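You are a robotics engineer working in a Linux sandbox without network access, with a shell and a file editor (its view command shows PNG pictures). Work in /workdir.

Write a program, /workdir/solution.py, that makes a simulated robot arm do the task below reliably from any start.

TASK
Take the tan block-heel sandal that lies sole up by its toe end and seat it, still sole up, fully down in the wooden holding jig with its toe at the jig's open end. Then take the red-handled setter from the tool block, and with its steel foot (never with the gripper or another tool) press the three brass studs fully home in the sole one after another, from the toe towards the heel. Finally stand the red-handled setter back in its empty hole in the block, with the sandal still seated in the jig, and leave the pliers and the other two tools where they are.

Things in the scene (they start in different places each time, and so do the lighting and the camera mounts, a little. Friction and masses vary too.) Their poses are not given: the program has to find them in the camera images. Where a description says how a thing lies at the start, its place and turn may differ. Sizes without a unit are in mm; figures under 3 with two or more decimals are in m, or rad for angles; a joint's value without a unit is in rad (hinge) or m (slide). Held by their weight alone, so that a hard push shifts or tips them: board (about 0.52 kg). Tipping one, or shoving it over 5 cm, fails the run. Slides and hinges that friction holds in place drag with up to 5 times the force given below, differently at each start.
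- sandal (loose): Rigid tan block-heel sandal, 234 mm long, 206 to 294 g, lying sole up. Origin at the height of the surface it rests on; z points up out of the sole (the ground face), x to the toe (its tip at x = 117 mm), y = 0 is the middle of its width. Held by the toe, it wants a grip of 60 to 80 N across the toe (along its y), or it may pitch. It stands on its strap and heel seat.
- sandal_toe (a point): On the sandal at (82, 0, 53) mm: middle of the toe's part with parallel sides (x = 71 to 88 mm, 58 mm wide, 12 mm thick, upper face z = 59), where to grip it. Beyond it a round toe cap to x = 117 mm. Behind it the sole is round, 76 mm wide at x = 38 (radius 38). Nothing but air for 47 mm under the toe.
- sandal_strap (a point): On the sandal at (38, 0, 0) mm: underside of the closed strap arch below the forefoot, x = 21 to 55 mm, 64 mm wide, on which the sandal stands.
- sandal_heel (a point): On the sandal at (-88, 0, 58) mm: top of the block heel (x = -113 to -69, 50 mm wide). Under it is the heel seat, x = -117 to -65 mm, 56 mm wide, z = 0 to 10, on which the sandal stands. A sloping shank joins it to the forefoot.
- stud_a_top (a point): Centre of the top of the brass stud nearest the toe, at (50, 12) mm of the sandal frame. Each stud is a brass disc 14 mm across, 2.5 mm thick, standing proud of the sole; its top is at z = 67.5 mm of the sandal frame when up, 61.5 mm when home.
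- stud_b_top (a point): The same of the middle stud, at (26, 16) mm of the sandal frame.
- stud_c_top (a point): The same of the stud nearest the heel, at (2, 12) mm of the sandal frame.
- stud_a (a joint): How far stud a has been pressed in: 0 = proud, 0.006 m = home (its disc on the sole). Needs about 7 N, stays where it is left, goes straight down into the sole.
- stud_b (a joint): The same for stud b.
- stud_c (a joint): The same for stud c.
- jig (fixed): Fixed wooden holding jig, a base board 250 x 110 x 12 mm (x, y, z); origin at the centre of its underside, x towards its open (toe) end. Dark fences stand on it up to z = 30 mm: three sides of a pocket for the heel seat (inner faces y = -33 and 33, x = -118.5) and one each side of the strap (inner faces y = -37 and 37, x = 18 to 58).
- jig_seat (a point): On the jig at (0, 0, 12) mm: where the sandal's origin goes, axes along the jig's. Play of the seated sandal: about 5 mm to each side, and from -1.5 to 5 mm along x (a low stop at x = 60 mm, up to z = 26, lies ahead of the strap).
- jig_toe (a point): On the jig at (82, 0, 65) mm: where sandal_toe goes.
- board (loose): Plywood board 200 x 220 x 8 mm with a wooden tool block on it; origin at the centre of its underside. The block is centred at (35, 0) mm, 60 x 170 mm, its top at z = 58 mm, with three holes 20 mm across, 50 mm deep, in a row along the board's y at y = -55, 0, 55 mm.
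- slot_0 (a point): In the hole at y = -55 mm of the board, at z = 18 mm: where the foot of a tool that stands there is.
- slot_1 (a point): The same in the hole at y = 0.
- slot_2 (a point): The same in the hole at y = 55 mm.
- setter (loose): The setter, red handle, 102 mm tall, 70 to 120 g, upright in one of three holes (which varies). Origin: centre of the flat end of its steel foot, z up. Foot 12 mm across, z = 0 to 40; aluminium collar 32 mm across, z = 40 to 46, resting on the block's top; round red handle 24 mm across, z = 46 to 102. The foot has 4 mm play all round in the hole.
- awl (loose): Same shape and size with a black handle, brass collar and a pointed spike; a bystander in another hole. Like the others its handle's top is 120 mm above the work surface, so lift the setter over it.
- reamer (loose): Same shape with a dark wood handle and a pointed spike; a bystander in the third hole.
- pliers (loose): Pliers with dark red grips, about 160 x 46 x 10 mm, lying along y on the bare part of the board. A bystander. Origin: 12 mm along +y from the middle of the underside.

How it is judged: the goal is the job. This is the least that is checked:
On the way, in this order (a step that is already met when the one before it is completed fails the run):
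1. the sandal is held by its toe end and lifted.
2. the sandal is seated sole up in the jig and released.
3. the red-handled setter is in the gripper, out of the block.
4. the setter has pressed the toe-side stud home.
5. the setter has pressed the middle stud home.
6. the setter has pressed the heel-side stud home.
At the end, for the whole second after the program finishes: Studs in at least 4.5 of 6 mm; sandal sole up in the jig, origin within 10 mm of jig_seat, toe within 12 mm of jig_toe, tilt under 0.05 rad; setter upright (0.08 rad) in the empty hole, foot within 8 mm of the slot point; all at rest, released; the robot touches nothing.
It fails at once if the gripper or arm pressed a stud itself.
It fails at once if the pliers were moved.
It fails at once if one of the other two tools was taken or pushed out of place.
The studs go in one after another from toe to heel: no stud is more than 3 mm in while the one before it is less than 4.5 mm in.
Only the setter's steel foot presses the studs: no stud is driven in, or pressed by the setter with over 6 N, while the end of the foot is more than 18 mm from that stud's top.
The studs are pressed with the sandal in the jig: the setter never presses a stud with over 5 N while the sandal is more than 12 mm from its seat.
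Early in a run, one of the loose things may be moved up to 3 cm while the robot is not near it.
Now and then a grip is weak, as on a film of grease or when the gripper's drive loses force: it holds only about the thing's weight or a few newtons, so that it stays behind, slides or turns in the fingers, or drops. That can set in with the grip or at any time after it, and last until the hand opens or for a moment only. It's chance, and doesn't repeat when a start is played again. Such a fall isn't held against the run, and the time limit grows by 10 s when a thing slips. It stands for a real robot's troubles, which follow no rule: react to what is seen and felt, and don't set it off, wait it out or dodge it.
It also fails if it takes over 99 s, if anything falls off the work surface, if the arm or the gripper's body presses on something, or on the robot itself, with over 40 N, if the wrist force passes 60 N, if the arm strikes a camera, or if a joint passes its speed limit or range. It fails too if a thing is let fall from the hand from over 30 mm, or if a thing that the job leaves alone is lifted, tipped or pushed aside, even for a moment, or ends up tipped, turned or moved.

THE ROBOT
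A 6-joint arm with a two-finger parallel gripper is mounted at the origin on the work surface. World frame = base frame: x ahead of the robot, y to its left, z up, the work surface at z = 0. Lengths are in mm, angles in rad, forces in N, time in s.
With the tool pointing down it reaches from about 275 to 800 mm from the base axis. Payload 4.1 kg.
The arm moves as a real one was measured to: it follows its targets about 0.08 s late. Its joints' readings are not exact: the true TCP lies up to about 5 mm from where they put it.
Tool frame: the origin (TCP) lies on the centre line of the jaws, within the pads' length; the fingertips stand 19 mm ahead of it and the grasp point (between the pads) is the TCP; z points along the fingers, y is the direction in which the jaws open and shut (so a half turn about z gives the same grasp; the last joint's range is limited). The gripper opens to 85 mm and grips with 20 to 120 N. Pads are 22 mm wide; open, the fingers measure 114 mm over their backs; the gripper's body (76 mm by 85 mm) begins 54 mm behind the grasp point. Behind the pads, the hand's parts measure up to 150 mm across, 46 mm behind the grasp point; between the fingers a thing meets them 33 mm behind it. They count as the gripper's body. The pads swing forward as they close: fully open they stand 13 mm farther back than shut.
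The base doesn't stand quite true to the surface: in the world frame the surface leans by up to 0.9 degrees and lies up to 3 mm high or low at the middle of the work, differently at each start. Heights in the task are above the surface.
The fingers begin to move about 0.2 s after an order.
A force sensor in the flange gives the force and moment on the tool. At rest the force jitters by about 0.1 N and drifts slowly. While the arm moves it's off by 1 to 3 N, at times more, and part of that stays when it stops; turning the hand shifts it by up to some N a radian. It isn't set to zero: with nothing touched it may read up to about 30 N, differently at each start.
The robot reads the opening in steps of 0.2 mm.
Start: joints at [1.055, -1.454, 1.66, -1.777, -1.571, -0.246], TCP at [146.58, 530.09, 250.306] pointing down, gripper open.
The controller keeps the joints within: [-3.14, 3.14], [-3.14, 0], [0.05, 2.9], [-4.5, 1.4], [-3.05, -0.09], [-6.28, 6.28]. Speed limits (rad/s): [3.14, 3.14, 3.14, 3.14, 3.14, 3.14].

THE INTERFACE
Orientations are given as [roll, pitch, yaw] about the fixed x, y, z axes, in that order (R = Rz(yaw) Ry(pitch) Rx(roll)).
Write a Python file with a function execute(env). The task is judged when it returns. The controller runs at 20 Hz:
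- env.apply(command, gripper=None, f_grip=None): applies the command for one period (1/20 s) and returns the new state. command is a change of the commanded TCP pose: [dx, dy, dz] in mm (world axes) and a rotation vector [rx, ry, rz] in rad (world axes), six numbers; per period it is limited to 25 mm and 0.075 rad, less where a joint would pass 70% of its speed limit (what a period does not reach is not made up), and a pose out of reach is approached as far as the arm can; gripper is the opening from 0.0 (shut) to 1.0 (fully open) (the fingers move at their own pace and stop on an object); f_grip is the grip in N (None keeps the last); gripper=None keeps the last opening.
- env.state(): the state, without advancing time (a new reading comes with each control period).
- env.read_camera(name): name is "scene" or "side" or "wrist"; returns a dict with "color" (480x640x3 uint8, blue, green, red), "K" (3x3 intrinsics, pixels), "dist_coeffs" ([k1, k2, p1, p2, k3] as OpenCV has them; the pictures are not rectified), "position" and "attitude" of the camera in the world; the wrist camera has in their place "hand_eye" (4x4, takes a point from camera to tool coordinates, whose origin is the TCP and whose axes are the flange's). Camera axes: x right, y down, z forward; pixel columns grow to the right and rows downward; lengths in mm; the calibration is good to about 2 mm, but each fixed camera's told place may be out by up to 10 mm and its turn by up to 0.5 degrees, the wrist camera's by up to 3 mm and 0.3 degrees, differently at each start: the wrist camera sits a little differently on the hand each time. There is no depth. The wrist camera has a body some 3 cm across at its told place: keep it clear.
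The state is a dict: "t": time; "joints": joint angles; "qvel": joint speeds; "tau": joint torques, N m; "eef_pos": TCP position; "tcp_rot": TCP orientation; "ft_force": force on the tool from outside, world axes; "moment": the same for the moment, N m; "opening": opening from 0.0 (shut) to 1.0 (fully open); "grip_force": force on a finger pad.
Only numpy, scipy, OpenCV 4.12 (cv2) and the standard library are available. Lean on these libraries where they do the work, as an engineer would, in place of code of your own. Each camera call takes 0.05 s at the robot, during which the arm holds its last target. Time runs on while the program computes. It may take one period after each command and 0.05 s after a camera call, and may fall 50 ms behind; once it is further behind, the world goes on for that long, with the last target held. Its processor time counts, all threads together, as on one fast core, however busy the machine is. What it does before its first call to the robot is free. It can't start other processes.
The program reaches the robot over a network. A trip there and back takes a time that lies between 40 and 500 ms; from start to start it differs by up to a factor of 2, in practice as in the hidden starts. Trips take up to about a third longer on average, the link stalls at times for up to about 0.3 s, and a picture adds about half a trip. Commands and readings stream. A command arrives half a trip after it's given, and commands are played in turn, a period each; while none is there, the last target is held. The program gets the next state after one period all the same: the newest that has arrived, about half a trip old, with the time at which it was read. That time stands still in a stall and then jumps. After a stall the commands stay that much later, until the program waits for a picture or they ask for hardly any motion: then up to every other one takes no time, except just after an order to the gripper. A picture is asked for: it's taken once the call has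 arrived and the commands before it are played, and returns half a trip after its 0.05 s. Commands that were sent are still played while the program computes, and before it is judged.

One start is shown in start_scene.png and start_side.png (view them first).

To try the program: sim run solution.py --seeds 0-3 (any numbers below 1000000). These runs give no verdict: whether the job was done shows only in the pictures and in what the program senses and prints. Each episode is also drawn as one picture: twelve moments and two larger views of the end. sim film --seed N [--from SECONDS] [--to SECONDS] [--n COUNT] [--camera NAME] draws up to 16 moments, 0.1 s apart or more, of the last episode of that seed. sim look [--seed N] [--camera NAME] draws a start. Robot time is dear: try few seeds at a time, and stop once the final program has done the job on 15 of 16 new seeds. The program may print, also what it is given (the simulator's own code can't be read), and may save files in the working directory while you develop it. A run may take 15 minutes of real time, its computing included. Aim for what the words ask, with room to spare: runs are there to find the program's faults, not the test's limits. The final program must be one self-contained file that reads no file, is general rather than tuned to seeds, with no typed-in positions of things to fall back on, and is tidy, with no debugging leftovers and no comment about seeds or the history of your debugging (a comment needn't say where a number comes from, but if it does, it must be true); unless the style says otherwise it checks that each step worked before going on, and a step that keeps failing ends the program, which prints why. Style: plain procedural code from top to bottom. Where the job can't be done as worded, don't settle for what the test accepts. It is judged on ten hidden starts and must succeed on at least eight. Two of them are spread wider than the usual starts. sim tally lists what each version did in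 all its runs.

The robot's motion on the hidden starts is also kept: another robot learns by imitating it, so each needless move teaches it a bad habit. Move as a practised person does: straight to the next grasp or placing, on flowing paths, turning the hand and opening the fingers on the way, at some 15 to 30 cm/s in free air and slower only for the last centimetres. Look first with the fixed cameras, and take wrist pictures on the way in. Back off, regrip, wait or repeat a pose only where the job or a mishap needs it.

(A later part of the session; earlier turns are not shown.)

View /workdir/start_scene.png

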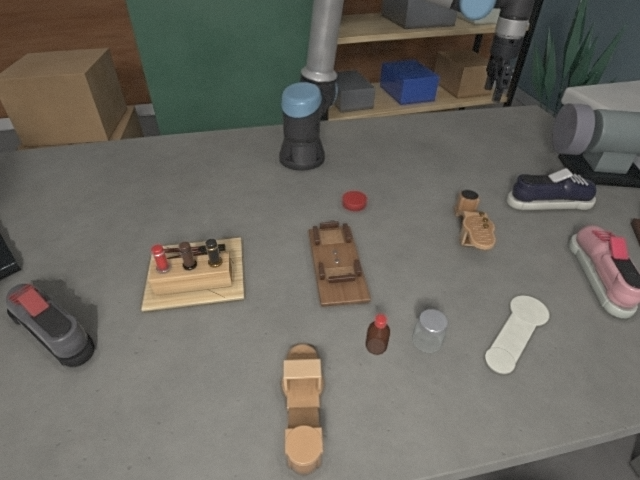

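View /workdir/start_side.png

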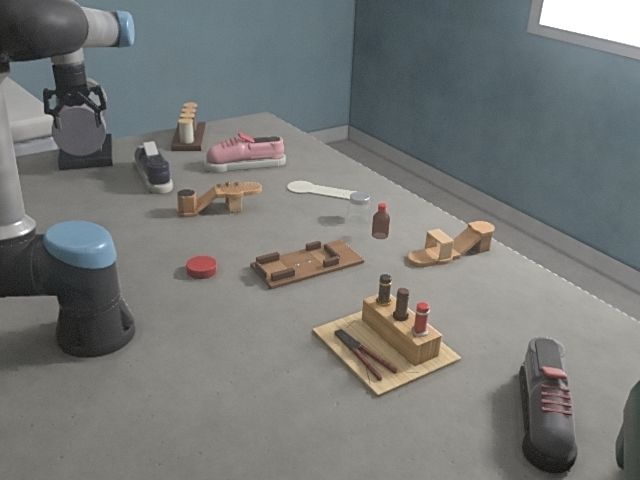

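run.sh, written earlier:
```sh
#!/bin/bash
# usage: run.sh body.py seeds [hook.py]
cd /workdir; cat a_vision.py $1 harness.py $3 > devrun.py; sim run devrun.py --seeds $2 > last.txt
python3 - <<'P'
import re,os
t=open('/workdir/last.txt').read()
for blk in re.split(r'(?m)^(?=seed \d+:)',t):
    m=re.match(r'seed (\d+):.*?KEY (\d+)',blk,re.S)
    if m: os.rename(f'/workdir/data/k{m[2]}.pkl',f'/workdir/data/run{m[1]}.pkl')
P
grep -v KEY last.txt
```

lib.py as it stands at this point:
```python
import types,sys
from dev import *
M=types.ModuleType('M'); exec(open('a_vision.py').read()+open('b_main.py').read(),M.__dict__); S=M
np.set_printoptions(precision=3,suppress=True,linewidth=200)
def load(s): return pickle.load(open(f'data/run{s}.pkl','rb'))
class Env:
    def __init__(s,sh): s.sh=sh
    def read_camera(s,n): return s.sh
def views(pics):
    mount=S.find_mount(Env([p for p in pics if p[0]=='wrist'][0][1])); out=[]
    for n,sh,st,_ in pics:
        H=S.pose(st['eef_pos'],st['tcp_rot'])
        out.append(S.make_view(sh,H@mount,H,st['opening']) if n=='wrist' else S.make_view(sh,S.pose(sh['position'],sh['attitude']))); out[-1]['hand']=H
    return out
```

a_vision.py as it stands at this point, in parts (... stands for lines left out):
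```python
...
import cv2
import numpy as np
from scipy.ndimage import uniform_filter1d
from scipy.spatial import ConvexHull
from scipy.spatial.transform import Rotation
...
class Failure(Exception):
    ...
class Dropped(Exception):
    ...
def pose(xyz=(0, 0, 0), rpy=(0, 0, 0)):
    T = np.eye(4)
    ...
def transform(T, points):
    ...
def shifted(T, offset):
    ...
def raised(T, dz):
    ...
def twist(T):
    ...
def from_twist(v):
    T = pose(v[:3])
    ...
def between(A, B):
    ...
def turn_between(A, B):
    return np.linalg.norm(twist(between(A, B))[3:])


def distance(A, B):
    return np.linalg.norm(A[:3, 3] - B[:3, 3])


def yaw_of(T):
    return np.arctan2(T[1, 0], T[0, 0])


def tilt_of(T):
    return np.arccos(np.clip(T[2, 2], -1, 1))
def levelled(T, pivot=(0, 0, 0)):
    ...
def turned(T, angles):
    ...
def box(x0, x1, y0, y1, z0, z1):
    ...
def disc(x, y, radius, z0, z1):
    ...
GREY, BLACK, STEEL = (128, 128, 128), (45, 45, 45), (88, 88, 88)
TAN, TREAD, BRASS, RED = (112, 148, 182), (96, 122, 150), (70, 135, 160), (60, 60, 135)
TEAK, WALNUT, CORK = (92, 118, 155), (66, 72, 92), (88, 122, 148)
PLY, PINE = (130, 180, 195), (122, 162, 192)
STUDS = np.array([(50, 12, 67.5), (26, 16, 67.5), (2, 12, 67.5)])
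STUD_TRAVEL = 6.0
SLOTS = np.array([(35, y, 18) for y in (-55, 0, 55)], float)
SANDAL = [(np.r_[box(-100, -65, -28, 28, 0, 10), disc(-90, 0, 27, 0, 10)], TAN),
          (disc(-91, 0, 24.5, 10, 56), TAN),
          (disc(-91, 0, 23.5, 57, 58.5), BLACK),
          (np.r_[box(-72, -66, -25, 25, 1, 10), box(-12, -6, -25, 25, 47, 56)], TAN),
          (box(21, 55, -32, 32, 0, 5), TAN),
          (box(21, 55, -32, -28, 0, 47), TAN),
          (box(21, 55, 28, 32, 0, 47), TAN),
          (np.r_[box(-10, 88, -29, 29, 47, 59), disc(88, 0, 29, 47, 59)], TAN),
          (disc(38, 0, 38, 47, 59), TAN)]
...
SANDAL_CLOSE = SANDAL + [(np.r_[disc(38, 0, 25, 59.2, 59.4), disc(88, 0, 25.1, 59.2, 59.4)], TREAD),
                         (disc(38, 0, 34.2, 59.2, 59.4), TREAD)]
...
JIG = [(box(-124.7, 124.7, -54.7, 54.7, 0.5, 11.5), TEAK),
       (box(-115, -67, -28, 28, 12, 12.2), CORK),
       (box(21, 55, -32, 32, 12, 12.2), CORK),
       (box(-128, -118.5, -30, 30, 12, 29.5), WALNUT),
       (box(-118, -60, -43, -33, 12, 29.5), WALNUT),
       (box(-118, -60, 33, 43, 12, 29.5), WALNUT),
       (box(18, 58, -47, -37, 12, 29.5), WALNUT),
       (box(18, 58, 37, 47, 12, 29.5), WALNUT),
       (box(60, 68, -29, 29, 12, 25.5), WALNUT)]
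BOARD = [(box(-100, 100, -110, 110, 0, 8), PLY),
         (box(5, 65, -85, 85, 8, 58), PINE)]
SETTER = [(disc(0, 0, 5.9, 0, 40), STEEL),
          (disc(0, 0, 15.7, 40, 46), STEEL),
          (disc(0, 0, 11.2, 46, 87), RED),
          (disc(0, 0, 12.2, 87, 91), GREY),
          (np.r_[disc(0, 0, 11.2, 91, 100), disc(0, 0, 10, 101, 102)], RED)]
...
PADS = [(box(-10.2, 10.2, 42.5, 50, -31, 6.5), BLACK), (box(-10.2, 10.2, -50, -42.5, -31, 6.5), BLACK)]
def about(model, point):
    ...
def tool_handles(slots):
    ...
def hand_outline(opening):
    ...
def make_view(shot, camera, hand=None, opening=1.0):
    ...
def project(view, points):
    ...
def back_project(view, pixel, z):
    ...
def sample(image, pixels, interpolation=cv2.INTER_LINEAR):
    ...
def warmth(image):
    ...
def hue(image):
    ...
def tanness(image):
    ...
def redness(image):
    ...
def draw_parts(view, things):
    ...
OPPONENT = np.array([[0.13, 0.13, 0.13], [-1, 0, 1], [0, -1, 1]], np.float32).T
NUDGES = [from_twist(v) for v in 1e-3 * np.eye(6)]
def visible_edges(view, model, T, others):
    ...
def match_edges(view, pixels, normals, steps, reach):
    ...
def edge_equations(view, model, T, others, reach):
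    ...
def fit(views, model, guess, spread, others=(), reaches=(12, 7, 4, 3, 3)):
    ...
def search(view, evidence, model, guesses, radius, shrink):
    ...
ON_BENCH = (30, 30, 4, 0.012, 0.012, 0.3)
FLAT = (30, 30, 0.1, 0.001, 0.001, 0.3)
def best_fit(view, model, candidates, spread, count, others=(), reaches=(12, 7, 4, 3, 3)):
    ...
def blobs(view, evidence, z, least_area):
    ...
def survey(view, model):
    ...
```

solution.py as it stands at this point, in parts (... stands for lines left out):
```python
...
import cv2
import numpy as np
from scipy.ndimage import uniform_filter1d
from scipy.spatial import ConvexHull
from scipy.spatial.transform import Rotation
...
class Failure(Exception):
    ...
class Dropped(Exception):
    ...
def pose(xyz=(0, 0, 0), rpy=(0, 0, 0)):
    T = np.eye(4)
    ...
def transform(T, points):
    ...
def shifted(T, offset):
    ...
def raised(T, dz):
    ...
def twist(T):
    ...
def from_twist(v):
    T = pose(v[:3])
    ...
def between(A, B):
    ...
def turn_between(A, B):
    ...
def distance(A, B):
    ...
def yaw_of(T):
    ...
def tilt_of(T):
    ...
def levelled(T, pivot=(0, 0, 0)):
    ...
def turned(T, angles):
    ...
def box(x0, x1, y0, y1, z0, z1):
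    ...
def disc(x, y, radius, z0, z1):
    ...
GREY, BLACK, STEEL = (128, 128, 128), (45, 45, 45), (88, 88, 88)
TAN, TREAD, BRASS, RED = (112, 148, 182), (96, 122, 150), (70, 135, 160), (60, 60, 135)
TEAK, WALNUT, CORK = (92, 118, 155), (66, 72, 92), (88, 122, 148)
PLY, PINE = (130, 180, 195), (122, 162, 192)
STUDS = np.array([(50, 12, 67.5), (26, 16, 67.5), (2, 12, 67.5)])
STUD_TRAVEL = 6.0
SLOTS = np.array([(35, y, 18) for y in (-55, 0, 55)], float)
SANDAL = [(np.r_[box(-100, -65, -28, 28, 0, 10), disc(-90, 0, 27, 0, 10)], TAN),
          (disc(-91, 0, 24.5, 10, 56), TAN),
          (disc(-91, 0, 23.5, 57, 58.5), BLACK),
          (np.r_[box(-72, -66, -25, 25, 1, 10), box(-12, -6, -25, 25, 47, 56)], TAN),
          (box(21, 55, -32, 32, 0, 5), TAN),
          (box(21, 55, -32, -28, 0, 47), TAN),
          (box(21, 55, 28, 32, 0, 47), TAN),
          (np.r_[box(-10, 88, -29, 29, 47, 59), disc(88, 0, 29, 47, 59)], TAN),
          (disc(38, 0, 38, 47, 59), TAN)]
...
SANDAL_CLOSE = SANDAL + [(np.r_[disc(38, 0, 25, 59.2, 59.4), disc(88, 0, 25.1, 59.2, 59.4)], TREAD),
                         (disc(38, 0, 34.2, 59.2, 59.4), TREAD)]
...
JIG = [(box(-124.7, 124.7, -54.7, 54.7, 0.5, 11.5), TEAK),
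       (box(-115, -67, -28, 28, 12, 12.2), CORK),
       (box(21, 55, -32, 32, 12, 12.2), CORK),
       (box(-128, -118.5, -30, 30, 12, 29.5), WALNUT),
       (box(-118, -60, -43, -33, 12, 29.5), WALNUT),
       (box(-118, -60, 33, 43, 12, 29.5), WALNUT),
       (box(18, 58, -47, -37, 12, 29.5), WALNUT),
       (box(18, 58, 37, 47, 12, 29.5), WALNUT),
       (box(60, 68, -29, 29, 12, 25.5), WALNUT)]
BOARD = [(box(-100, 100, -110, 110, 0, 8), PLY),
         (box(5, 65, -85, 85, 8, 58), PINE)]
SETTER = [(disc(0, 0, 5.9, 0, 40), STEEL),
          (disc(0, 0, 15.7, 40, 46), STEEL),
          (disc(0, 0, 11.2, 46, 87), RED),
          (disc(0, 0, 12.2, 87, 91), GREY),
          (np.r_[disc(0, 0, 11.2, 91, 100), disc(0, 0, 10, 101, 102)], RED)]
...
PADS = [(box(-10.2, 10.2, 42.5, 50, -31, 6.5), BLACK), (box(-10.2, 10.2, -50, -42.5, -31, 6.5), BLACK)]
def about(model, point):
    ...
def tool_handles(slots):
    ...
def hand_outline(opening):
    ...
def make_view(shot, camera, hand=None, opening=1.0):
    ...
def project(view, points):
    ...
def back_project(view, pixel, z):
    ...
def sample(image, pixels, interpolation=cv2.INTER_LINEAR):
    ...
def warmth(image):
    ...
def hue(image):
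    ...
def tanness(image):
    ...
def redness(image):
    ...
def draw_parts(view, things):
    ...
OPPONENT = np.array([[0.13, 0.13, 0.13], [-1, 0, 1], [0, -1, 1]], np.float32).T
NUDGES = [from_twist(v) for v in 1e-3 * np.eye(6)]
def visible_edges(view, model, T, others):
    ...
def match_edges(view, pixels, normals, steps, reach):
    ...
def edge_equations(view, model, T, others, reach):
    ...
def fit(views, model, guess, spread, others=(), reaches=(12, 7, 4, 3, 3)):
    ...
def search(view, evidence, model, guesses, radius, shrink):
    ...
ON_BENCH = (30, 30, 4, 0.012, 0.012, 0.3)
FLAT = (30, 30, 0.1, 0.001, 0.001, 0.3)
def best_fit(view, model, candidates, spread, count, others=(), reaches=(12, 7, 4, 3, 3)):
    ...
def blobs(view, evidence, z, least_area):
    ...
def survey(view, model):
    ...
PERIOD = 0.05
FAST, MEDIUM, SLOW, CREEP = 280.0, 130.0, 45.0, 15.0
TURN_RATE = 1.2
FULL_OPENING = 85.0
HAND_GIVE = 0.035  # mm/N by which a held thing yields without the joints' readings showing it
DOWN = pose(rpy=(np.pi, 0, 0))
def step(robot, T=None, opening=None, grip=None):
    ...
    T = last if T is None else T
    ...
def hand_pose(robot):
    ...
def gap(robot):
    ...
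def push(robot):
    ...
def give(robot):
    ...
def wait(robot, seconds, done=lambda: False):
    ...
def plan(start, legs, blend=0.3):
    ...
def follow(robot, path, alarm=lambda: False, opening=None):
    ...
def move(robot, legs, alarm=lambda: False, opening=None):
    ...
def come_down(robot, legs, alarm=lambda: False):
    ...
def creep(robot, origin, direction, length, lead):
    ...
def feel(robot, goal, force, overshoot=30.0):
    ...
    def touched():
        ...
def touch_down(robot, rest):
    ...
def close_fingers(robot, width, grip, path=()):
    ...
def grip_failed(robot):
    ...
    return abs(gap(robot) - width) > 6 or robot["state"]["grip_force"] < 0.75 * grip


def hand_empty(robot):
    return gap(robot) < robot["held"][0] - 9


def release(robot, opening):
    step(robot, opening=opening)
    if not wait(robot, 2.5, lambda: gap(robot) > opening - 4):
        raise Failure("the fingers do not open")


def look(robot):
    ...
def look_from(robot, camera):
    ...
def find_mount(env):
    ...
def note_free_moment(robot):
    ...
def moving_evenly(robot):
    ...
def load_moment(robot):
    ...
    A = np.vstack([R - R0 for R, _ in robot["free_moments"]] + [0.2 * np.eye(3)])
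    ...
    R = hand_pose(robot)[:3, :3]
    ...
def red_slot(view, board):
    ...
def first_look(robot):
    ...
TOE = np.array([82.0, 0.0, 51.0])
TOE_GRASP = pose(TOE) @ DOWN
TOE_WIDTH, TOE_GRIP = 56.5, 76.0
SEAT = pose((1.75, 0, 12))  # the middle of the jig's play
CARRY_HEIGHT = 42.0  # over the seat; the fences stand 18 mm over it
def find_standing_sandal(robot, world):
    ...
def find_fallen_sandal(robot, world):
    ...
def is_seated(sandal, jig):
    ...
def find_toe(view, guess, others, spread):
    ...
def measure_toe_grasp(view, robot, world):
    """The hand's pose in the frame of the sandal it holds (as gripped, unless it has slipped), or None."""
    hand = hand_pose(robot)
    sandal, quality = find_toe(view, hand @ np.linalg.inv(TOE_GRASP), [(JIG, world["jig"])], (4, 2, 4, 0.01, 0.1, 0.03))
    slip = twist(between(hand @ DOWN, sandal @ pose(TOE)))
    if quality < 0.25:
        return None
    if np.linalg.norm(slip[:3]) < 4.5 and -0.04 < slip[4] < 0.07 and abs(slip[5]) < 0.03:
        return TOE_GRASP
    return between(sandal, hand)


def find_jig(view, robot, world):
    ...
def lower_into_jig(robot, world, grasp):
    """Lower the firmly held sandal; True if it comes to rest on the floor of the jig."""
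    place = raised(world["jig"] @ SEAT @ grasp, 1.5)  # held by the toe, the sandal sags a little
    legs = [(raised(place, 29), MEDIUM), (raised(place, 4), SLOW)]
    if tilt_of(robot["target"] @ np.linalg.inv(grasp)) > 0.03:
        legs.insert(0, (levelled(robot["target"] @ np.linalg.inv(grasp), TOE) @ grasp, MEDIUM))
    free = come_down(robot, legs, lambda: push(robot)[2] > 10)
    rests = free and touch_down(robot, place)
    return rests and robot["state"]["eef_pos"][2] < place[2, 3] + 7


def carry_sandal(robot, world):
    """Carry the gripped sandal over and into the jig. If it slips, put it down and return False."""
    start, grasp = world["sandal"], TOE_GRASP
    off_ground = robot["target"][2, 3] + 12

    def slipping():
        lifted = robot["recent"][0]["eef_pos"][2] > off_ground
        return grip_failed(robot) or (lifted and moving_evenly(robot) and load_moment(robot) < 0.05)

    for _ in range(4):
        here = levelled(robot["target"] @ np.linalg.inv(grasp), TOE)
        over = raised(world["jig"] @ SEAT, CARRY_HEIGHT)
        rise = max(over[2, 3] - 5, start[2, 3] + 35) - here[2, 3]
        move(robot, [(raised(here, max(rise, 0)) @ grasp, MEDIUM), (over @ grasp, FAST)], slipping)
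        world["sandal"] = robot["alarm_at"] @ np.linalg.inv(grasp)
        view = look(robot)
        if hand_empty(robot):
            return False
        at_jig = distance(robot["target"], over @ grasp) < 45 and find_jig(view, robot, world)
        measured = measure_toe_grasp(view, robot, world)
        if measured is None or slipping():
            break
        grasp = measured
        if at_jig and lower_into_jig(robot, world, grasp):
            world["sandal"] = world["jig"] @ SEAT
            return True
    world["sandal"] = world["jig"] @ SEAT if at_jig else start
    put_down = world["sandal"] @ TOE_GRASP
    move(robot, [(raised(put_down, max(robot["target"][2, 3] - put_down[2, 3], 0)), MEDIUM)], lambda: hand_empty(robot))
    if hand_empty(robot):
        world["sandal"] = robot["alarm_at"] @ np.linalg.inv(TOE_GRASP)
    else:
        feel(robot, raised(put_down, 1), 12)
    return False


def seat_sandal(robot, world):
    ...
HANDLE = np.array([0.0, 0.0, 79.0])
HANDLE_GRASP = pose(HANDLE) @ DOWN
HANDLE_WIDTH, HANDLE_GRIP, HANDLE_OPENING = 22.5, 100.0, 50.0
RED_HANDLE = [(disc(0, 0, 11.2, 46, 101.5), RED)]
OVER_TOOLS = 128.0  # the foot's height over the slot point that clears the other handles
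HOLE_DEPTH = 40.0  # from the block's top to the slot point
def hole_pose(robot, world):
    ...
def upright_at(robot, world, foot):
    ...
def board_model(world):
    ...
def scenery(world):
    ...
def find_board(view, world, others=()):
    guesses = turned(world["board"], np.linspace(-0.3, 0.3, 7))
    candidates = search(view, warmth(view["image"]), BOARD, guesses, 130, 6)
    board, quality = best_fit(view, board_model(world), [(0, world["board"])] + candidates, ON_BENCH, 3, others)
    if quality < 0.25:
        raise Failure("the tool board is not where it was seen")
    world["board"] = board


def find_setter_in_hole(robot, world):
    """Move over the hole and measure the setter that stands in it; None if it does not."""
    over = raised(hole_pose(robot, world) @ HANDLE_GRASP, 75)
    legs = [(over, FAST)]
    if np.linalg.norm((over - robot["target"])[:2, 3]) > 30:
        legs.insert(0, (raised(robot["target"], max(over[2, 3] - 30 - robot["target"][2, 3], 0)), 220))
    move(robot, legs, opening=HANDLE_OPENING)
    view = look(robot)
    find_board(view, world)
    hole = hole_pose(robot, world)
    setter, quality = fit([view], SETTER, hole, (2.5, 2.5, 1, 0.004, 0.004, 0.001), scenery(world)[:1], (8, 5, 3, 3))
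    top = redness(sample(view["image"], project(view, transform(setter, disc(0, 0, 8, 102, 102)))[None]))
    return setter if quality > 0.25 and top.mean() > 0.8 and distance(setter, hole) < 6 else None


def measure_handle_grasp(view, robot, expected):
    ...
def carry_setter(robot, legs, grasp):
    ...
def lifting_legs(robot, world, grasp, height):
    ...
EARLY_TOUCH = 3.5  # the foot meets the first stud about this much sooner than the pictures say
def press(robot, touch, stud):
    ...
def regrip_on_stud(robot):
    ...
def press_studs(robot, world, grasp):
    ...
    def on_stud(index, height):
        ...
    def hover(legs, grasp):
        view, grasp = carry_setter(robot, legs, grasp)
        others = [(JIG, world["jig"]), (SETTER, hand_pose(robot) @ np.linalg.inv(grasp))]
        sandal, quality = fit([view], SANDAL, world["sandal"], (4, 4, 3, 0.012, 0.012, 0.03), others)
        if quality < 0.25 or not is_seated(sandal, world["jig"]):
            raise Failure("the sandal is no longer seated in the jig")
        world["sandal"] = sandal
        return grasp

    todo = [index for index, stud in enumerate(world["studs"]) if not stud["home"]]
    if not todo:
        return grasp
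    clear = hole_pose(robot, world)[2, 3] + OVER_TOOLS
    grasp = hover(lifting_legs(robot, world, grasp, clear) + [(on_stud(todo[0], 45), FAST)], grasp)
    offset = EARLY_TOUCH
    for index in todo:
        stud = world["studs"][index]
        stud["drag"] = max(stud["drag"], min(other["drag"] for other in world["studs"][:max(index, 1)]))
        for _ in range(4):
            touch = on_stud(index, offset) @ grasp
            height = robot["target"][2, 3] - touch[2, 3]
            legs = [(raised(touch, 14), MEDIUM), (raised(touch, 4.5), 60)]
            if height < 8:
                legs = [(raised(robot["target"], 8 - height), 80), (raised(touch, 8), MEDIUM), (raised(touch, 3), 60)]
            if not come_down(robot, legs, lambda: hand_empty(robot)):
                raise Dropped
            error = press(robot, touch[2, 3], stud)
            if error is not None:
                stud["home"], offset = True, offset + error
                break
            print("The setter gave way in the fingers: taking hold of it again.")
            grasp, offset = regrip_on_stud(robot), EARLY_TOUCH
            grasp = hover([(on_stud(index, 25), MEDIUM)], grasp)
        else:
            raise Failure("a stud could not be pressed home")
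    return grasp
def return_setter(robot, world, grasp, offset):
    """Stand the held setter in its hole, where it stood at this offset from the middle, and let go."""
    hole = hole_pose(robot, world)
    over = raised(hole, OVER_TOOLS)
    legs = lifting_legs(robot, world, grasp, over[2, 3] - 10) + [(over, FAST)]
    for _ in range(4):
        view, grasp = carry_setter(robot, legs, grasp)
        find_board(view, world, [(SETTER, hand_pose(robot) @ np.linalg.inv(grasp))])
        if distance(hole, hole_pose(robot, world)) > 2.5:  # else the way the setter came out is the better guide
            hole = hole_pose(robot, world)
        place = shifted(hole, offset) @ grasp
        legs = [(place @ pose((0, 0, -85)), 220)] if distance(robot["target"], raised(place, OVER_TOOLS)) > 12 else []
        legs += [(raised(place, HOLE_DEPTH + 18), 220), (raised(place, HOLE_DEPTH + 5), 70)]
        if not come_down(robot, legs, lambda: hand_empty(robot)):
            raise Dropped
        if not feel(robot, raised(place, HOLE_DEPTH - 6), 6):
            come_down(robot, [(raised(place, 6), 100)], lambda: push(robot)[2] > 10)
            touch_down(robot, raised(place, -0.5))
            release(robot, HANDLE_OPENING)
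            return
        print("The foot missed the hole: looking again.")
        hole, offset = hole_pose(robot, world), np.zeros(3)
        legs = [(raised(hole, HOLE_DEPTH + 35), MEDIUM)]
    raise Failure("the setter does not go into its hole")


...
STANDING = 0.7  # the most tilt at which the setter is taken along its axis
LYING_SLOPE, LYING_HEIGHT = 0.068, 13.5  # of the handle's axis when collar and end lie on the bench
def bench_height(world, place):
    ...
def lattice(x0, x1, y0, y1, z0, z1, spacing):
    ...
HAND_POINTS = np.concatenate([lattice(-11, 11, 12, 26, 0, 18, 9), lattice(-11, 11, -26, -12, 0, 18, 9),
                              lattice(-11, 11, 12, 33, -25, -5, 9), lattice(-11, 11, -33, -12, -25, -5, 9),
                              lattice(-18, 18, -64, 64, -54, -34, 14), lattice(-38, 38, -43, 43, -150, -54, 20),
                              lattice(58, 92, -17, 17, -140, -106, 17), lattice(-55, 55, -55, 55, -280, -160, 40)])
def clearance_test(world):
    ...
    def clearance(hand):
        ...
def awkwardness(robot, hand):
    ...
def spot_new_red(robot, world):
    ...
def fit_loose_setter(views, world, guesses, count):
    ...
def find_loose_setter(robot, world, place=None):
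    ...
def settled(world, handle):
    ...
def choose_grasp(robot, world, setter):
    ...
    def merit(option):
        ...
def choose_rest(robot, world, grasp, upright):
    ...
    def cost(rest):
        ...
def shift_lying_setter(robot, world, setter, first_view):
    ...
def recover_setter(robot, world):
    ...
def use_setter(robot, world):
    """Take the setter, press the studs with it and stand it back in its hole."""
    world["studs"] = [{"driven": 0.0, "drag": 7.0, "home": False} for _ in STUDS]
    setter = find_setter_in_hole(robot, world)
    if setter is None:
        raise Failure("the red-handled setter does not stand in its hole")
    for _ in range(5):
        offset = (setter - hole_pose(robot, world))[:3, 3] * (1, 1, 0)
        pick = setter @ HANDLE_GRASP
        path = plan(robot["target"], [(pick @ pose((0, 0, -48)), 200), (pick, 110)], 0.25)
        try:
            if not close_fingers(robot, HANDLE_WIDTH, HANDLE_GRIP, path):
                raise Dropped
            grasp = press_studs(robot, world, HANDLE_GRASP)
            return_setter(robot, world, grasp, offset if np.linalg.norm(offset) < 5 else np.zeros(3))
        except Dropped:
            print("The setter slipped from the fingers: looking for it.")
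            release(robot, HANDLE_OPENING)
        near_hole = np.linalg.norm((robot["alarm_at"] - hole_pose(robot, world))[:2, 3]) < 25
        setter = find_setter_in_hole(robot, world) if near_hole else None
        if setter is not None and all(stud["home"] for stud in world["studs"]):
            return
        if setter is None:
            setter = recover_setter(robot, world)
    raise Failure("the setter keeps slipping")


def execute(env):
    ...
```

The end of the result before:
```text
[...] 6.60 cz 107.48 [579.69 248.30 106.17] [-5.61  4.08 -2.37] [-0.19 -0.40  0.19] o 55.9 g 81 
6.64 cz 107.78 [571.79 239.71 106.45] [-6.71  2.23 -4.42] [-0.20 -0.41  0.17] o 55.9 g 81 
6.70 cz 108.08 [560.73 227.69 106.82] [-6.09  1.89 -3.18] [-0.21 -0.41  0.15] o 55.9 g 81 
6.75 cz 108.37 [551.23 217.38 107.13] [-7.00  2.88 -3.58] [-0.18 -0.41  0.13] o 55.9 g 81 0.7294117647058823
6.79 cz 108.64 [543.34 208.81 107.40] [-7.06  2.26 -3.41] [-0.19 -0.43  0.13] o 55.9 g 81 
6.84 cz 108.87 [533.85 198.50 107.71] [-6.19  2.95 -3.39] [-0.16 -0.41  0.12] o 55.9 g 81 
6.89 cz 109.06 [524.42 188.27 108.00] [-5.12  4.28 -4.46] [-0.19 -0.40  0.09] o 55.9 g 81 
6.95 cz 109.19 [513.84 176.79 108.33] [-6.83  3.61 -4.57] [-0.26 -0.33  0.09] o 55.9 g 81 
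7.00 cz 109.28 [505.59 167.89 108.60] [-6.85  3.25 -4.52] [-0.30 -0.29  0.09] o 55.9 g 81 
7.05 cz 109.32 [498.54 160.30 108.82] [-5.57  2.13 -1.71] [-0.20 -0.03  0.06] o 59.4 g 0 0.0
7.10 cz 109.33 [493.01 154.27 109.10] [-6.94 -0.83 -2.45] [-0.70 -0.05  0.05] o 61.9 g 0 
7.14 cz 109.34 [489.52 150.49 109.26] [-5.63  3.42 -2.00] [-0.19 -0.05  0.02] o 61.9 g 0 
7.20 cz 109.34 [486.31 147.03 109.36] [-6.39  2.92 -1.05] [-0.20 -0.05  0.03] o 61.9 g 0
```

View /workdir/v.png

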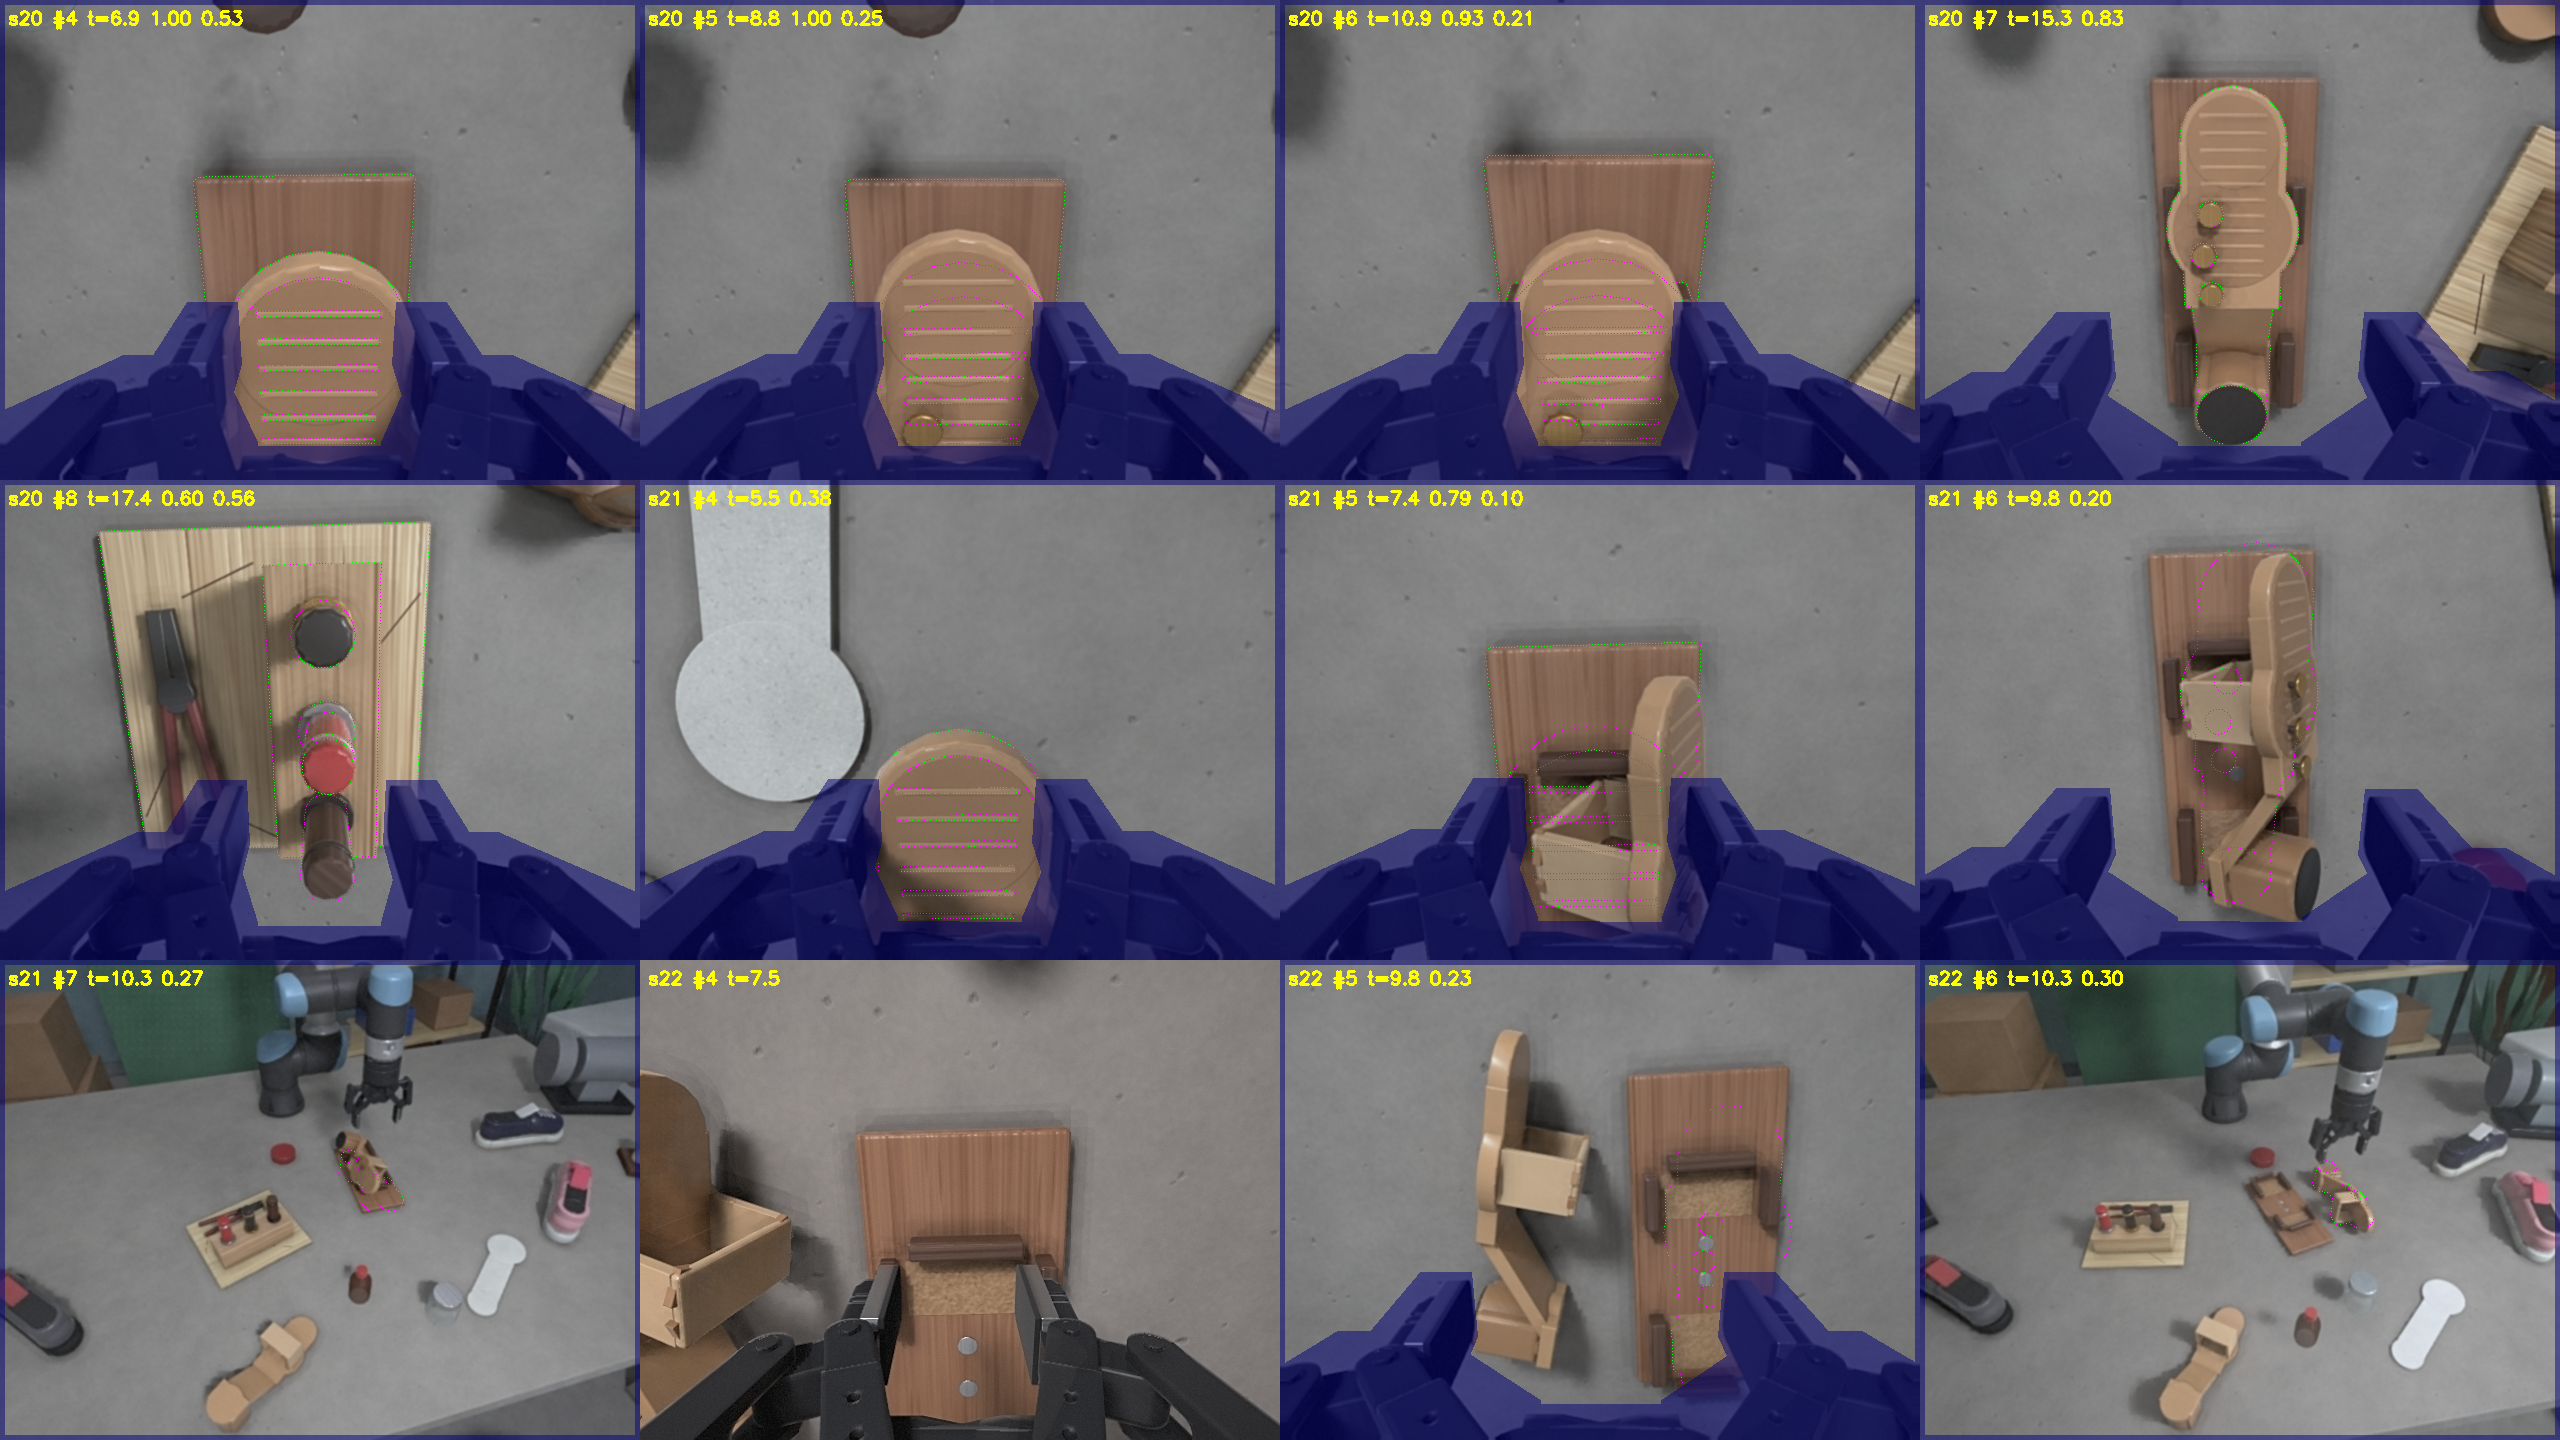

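```bash
cd /workdir; python3 - <<'E'
s=open('b_main.py').read()
def rep(a,b):
    global s
    assert s.count(a)==1,(s.count(a),a); s=s.replace(a,b)
rep('''def release(robot, opening):''','''def slip_alarm(robot):
    """An alarm for the grip failing or, if it is failing already, for the thing being lost."""
    failing = grip_failed(robot)
    return lambda: hand_empty(robot) if failing else grip_failed(robot)


def release(robot, opening):''')
rep('''    """The hand's pose in the frame of the sandal it holds (as gripped, unless it has slipped), or None."""''',
'''    """The hand's pose in the frame of the sandal it holds; None if that has slipped too far to go on."""''')
rep('''    if quality < 0.25:
        return None
    if np.linalg.norm(slip[:3]) < 4.5''','''    if quality < 0.25 or np.linalg.norm(slip[:3]) > 8 or abs(slip[4]) > 0.12:
        return None
    if np.linalg.norm(slip[:3]) < 4.5''')
rep("free = come_down(robot, legs, lambda: push(robot)[2] > 10)","free = come_down(robot, legs, lambda: push(robot)[2] > 10 or grip_failed(robot))")
rep('''at_jig = distance(robot["target"], over @ grasp) < 45 and''','''at_jig = span(robot["target"], over @ grasp) < 45 and''')
rep("feel(robot, raised(put_down, 1), 12)","feel(robot, raised(put_down, 1), 12, overshoot=25)")
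rep('''if np.linalg.norm((over - robot["target"])[:2, 3]) > 30:''','''if span(over, robot["target"]) > 30:''')
rep('''np.linalg.norm((robot["alarm_at"] - hole_pose(robot, world))[:2, 3]) < 25''','''span(robot["alarm_at"], hole_pose(robot, world)) < 25''')
a=s.index('            if not come_down(robot, legs, lambda: hand_empty(robot)):\n                raise Dropped\n            error'); b=s.index('        else:\n            raise Failure("a stud could')
s=s[:a]+'''            if come_down(robot, legs, slip_alarm(robot)):
                error = press(robot, touch[2, 3], stud)
                stud["tried"] = True
                if error is not None:
                    stud["home"], offset = True, offset + error
                    break
                print("The setter gave way in the fingers: taking hold of it again.")
                grasp = regrip_on_stud(robot)
            grasp, offset = hover([(on_stud(index, 25), MEDIUM)], grasp), EARLY_TOUCH
'''+s[b:]
rep('''        if not come_down(robot, legs, lambda: hand_empty(robot)):
            raise Dropped
        if not feel(robot, raised(place, HOLE_DEPTH - 6), 6):
            come_down(robot, [(raised(place, 6), 100)], lambda: push(robot)[2] > 10)
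''','''        if come_down(robot, legs, slip_alarm(robot)) and not feel(robot, raised(place, HOLE_DEPTH - 6), 6):
            come_down(robot, [(raised(place, 6), 100)], lambda: push(robot)[2] > 10 or grip_failed(robot))
''')
rep('''"The foot missed the hole: looking again."''','''"The setter slipped or missed its hole: looking again."''')
open('b_main.py','w').write(s)
s=open('a_vision.py').read()
rep('''def yaw_of(T):''','''def span(A, B):
    """The horizontal distance between two poses."""
    return np.linalg.norm(A[:2, 3] - B[:2, 3])


def yaw_of(T):''')
open('a_vision.py','w').write(s)
E
source mk.sh; mkw 76 "d>40 and abs(c[:2]).max()<0.5 and c[2]<-0.5" 5 64/85 None; ./run.sh b_main.py 20 hook.py | cut -c1-150; mkw 76 "d>100" 999 57.6/85 None; ./run.sh b_main.py 23 hook.py | cut -c1-150;  mkw 100 "d<5 and st['t']>22 and c[2]<-3" 3 24.3/85 None; ./run.sh b_main.py 24 hook.py | cut -c1-150
```

```text
seed 20: ran (28.92 s, 0.77 s of it while the program computed)
  peaks (forces smoothed over 0.04 s; joint_speed as a share of its limit): {'wrist_N': 27.79, 'joint_speed': 0.5}
  printed:
      survey sandal 0.7 True
      survey jig 0.82 True
      survey tool board 0.6 True
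      mount [-1.22  1.42 -2.18] 0.73677367
      sandal 0.9345838 0.5727717876434326 [ -5.04  -19.667  -3.265  -0.008  -0.002   0.04 ]
      jig 1.0 [ 1.525  4.234  0.705  0.    -0.     0.014]
      toe 0.51510507 [-1.008 -0.261 -1.983  0.    -0.004  0.002] 0.303
    HOOK at [654.   9. 105.] 6.9667
      seat push 3.7 dz 24.1
      jig 1.0 [-0.498  0.512 -0.014  0.    -0.    -0.001]
      toe 0.2422122 [-1.546 -1.589 -2.28   0.    -0.164 -0.006] -0.262
    The sandal slipped or is not seated: looking for it again.
      fallen sandal 0.83872306 [ 4.899 -0.356 11.373 -0.012 -0.015 -0.002]
      board 0.58781576 [ 4.987  1.17   3.041 -0.011 -0.015  0.024]
      standing 0.5738497 1.0 [-1.876 -1.034  0.333  0.001 -0.001  0.   ]
      held [0.43 0.43 0.27 0.25 0.25 0.4 ] [ 0.164 -0.081 -0.947  0.001 -0.003 -0.   ] [ 0.4 -0.  -0.9]
      seated 0.6381251 [ 3.15  -0.949 -2.924 -0.004 -0.003 -0.005]
      pressed {'driven': 5.86, 'drag': 13.07, 'tried': 0.0, 'home': 0.0} f 24.4 foot -5.6
      pressed {'driven': 5.85, 'drag': 13.15, 'tried': 0.0, 'home': 0.0} f 22.9 foot -6.2
      pressed {'driven': 5.85, 'drag': 13.07, 'tried': 0.0, 'home': 0.0} f 22.8 foot -6.2
      held [0.68 0.68 0.67 0.22 0.41 0.17] [ 0.688 -0.099  0.124  0.001 -0.003  0.   ] [ 0.9 -0.   0.1]
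      board 0.7117843 [-0.014  0.282  0.699  0.002 -0.011 -0.005]
      place-pick [ 0.06  -0.051  0.37  -0.001 -0.001  0.   ]
      board 0.60163826 [-0.459  0.537 -0.037 -0.001  0.005 -0.   ]
      standing 0.5474719 1.0 [-1.701 -2.39   0.238  0.001 -0.    -0.   ]
    Done: the sandal is seated, its studs are home and the setter is back in its hole.
seed 20 drawn, picture: /workdir/pics/film_80_20.png
1 run
seed 23: ran (37.01 s, 0.98 s of it while the program computed)
  peaks (forces smoothed over 0.04 s; joint_speed as a share of its limit): {'wrist_N': 35.75, 'joint_speed': 0.42}
  printed:
      survey sandal 0.71 True
      survey jig 0.65 True
      survey tool board 0.6 True
      mount [-1.75  1.71 -3.8 ] 1.0
      sandal 0.8207179 0.6276108026504517 [ 25.892 -11.641   1.033   0.008  -0.003   0.017]
    HOOK at [595.  89. 102.] 6.175
      jig 0.7551764 [ 7.489 -5.422  1.887 -0.    -0.     0.015]
      toe 0.12112809 [ 0.65   0.     0.708 -0.002  0.006 -0.027] -0.451
    The sandal slipped or is not seated: looking for it again.
      fallen sandal 0.67417586 [ 2.806 44.911 25.298 -0.134 -0.199 -0.569]
      jig 0.9928058 [-1.975  6.277 -0.618 -0.    -0.     0.004]
      toe 0.58038497 [ 1.512  0.164 -0.249  0.003  0.004 -0.006] 0.26
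      seat push 7.8 dz -1.0
      released 0.5875939 [ 2.959 -0.656  1.749  0.006  0.002  0.005]
      board 0.62836057 [ 6.441  0.97   3.138  0.002 -0.013  0.012]
      standing 0.37860852 1.0 [-1.452 -1.013  0.277  0.    -0.001 -0.   ]
      held [0.6  0.6  0.58 0.19 0.54 0.24] [ 0.218  0.056 -0.041 -0.     0.002  0.   ] [ 0.  0. -0.]
      seated 0.6777045 [ 3.183  2.708 -3.361  0.001 -0.008  0.003]
      pressed {'driven': 5.8, 'drag': 8.41, 'tried': 0.0, 'home': 0.0} f 18.5 foot -4.3
      pressed {'driven': 5.85, 'drag': 13.0, 'tried': 0.0, 'home': 0.0} f 23.0 foot -6.0
      held [0.57 0.57 0.32 0.17 0.57 0.23] [ 0.612 -0.007 -1.992 -0.     0.    -0.   ] [ 0.6 -0.  -2. ]
      seated 0.5772606 [ 4.334  2.06  -1.716  0.002 -0.007  0.006]
      pressed {'driven': 5.79, 'drag': 12.71, 'tried': 0.0, 'home': 0.0} f 23.4 foot -3.6
      held [0.55 0.34 0.54 0.55 0.24 0.42] [ 0.147  0.092 -2.719 -0.001 -0.003 -0.   ] [ 0.3  0.  -2.7]
      board 0.57797146 [ 0.695  0.237  0.4    0.    -0.     0.004]
      place-pick [ 0.041  0.     0.267 -0.    -0.001 -0.   ]
      board 0.6217554 [-0.639  0.38   0.104 -0.001  0.001 -0.   ]
      standing 0.35865688 1.0 [-0.698  0.118  0.212  0.    -0.    -0.   ]
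    Done: the sandal is seated, its studs are home and the setter is back in its hole.
seed 23 drawn, picture: /workdir/pics/film_81_23.png
1 run
seed 24: ran (26.6 s, 0.73 s of it while the program computed)
  peaks (forces smoothed over 0.04 s; joint_speed as a share of its limit): {'wrist_N': 25.75, 'joint_speed': 0.24}
  printed:
      survey sandal 0.61 True
      survey jig 0.63 True
      survey tool board 0.48 True
      mount [ 1.08 -0.85 -0.16] 0.8703704
      sandal 0.8126406 0.48395636677742004 [ -9.88  -28.597   3.317  -0.004  -0.001   0.013]
      jig 0.98540145 [ 0.677 -1.004 -0.546 -0.     0.     0.008]
      toe 0.44454324 [-1.145 -0.082 -1.64  -0.     0.001  0.02 ] 0.23
      seat push 7.7 dz -1.3
      released 0.473976 [-0.95  -1.299  0.749  0.009  0.014  0.019]
      board 0.5354059 [-0.715 -2.264 -4.125  0.009 -0.012  0.001]
      standing 0.44035307 1.0 [-0.539 -0.013  0.165  0.    -0.     0.   ]
      held [0.58 0.58 0.35 0.6  0.2  0.49] [0.405 0.015 1.668 0.    0.005 0.   ] [0.  0.  1.7]
      seated 0.6979959 [ 1.575  2.523 -3.917  0.002 -0.01  -0.   ]
      pressed {'driven': 5.9, 'drag': 12.87, 'tried': 0.0, 'home': 0.0} f 23.8 foot -6.0
      pressed {'driven': 5.79, 'drag': 12.87, 'tried': 0.0, 'home': 0.0} f 24.4 foot -5.9
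      pressed {'driven': 5.86, 'drag': 13.12, 'tried': 0.0, 'home': 0.0} f 21.5 foot -6.1
      held [0.68 0.68 0.42 0.7  0.57 0.24] [0.494 0.009 1.81  0.    0.003 0.   ] [0.3 0.  1.8]
      board 0.7614784 [ 1.131 -0.631 -0.837  0.     0.035  0.003]
      place-pick [ 0.578 -4.67   2.307 -0.035 -0.001 -0.003]
    HOOK at [ 481. -397.  218.] 23.0417
    The setter slipped or missed its hole: looking again.
    The setter slipped from the fingers: looking for it.
      board 0.53269315 [-1.729  1.282  0.848  0.001 -0.033  0.002]
      standing 0.4984453 1.0 [-1.455  3.592  0.237 -0.    -0.001 -0.   ]
    Done: the sandal is seated, its studs are home and the setter is back in its hole.
seed 24 drawn, picture: /workdir/pics/film_82_24.png
1 run
```

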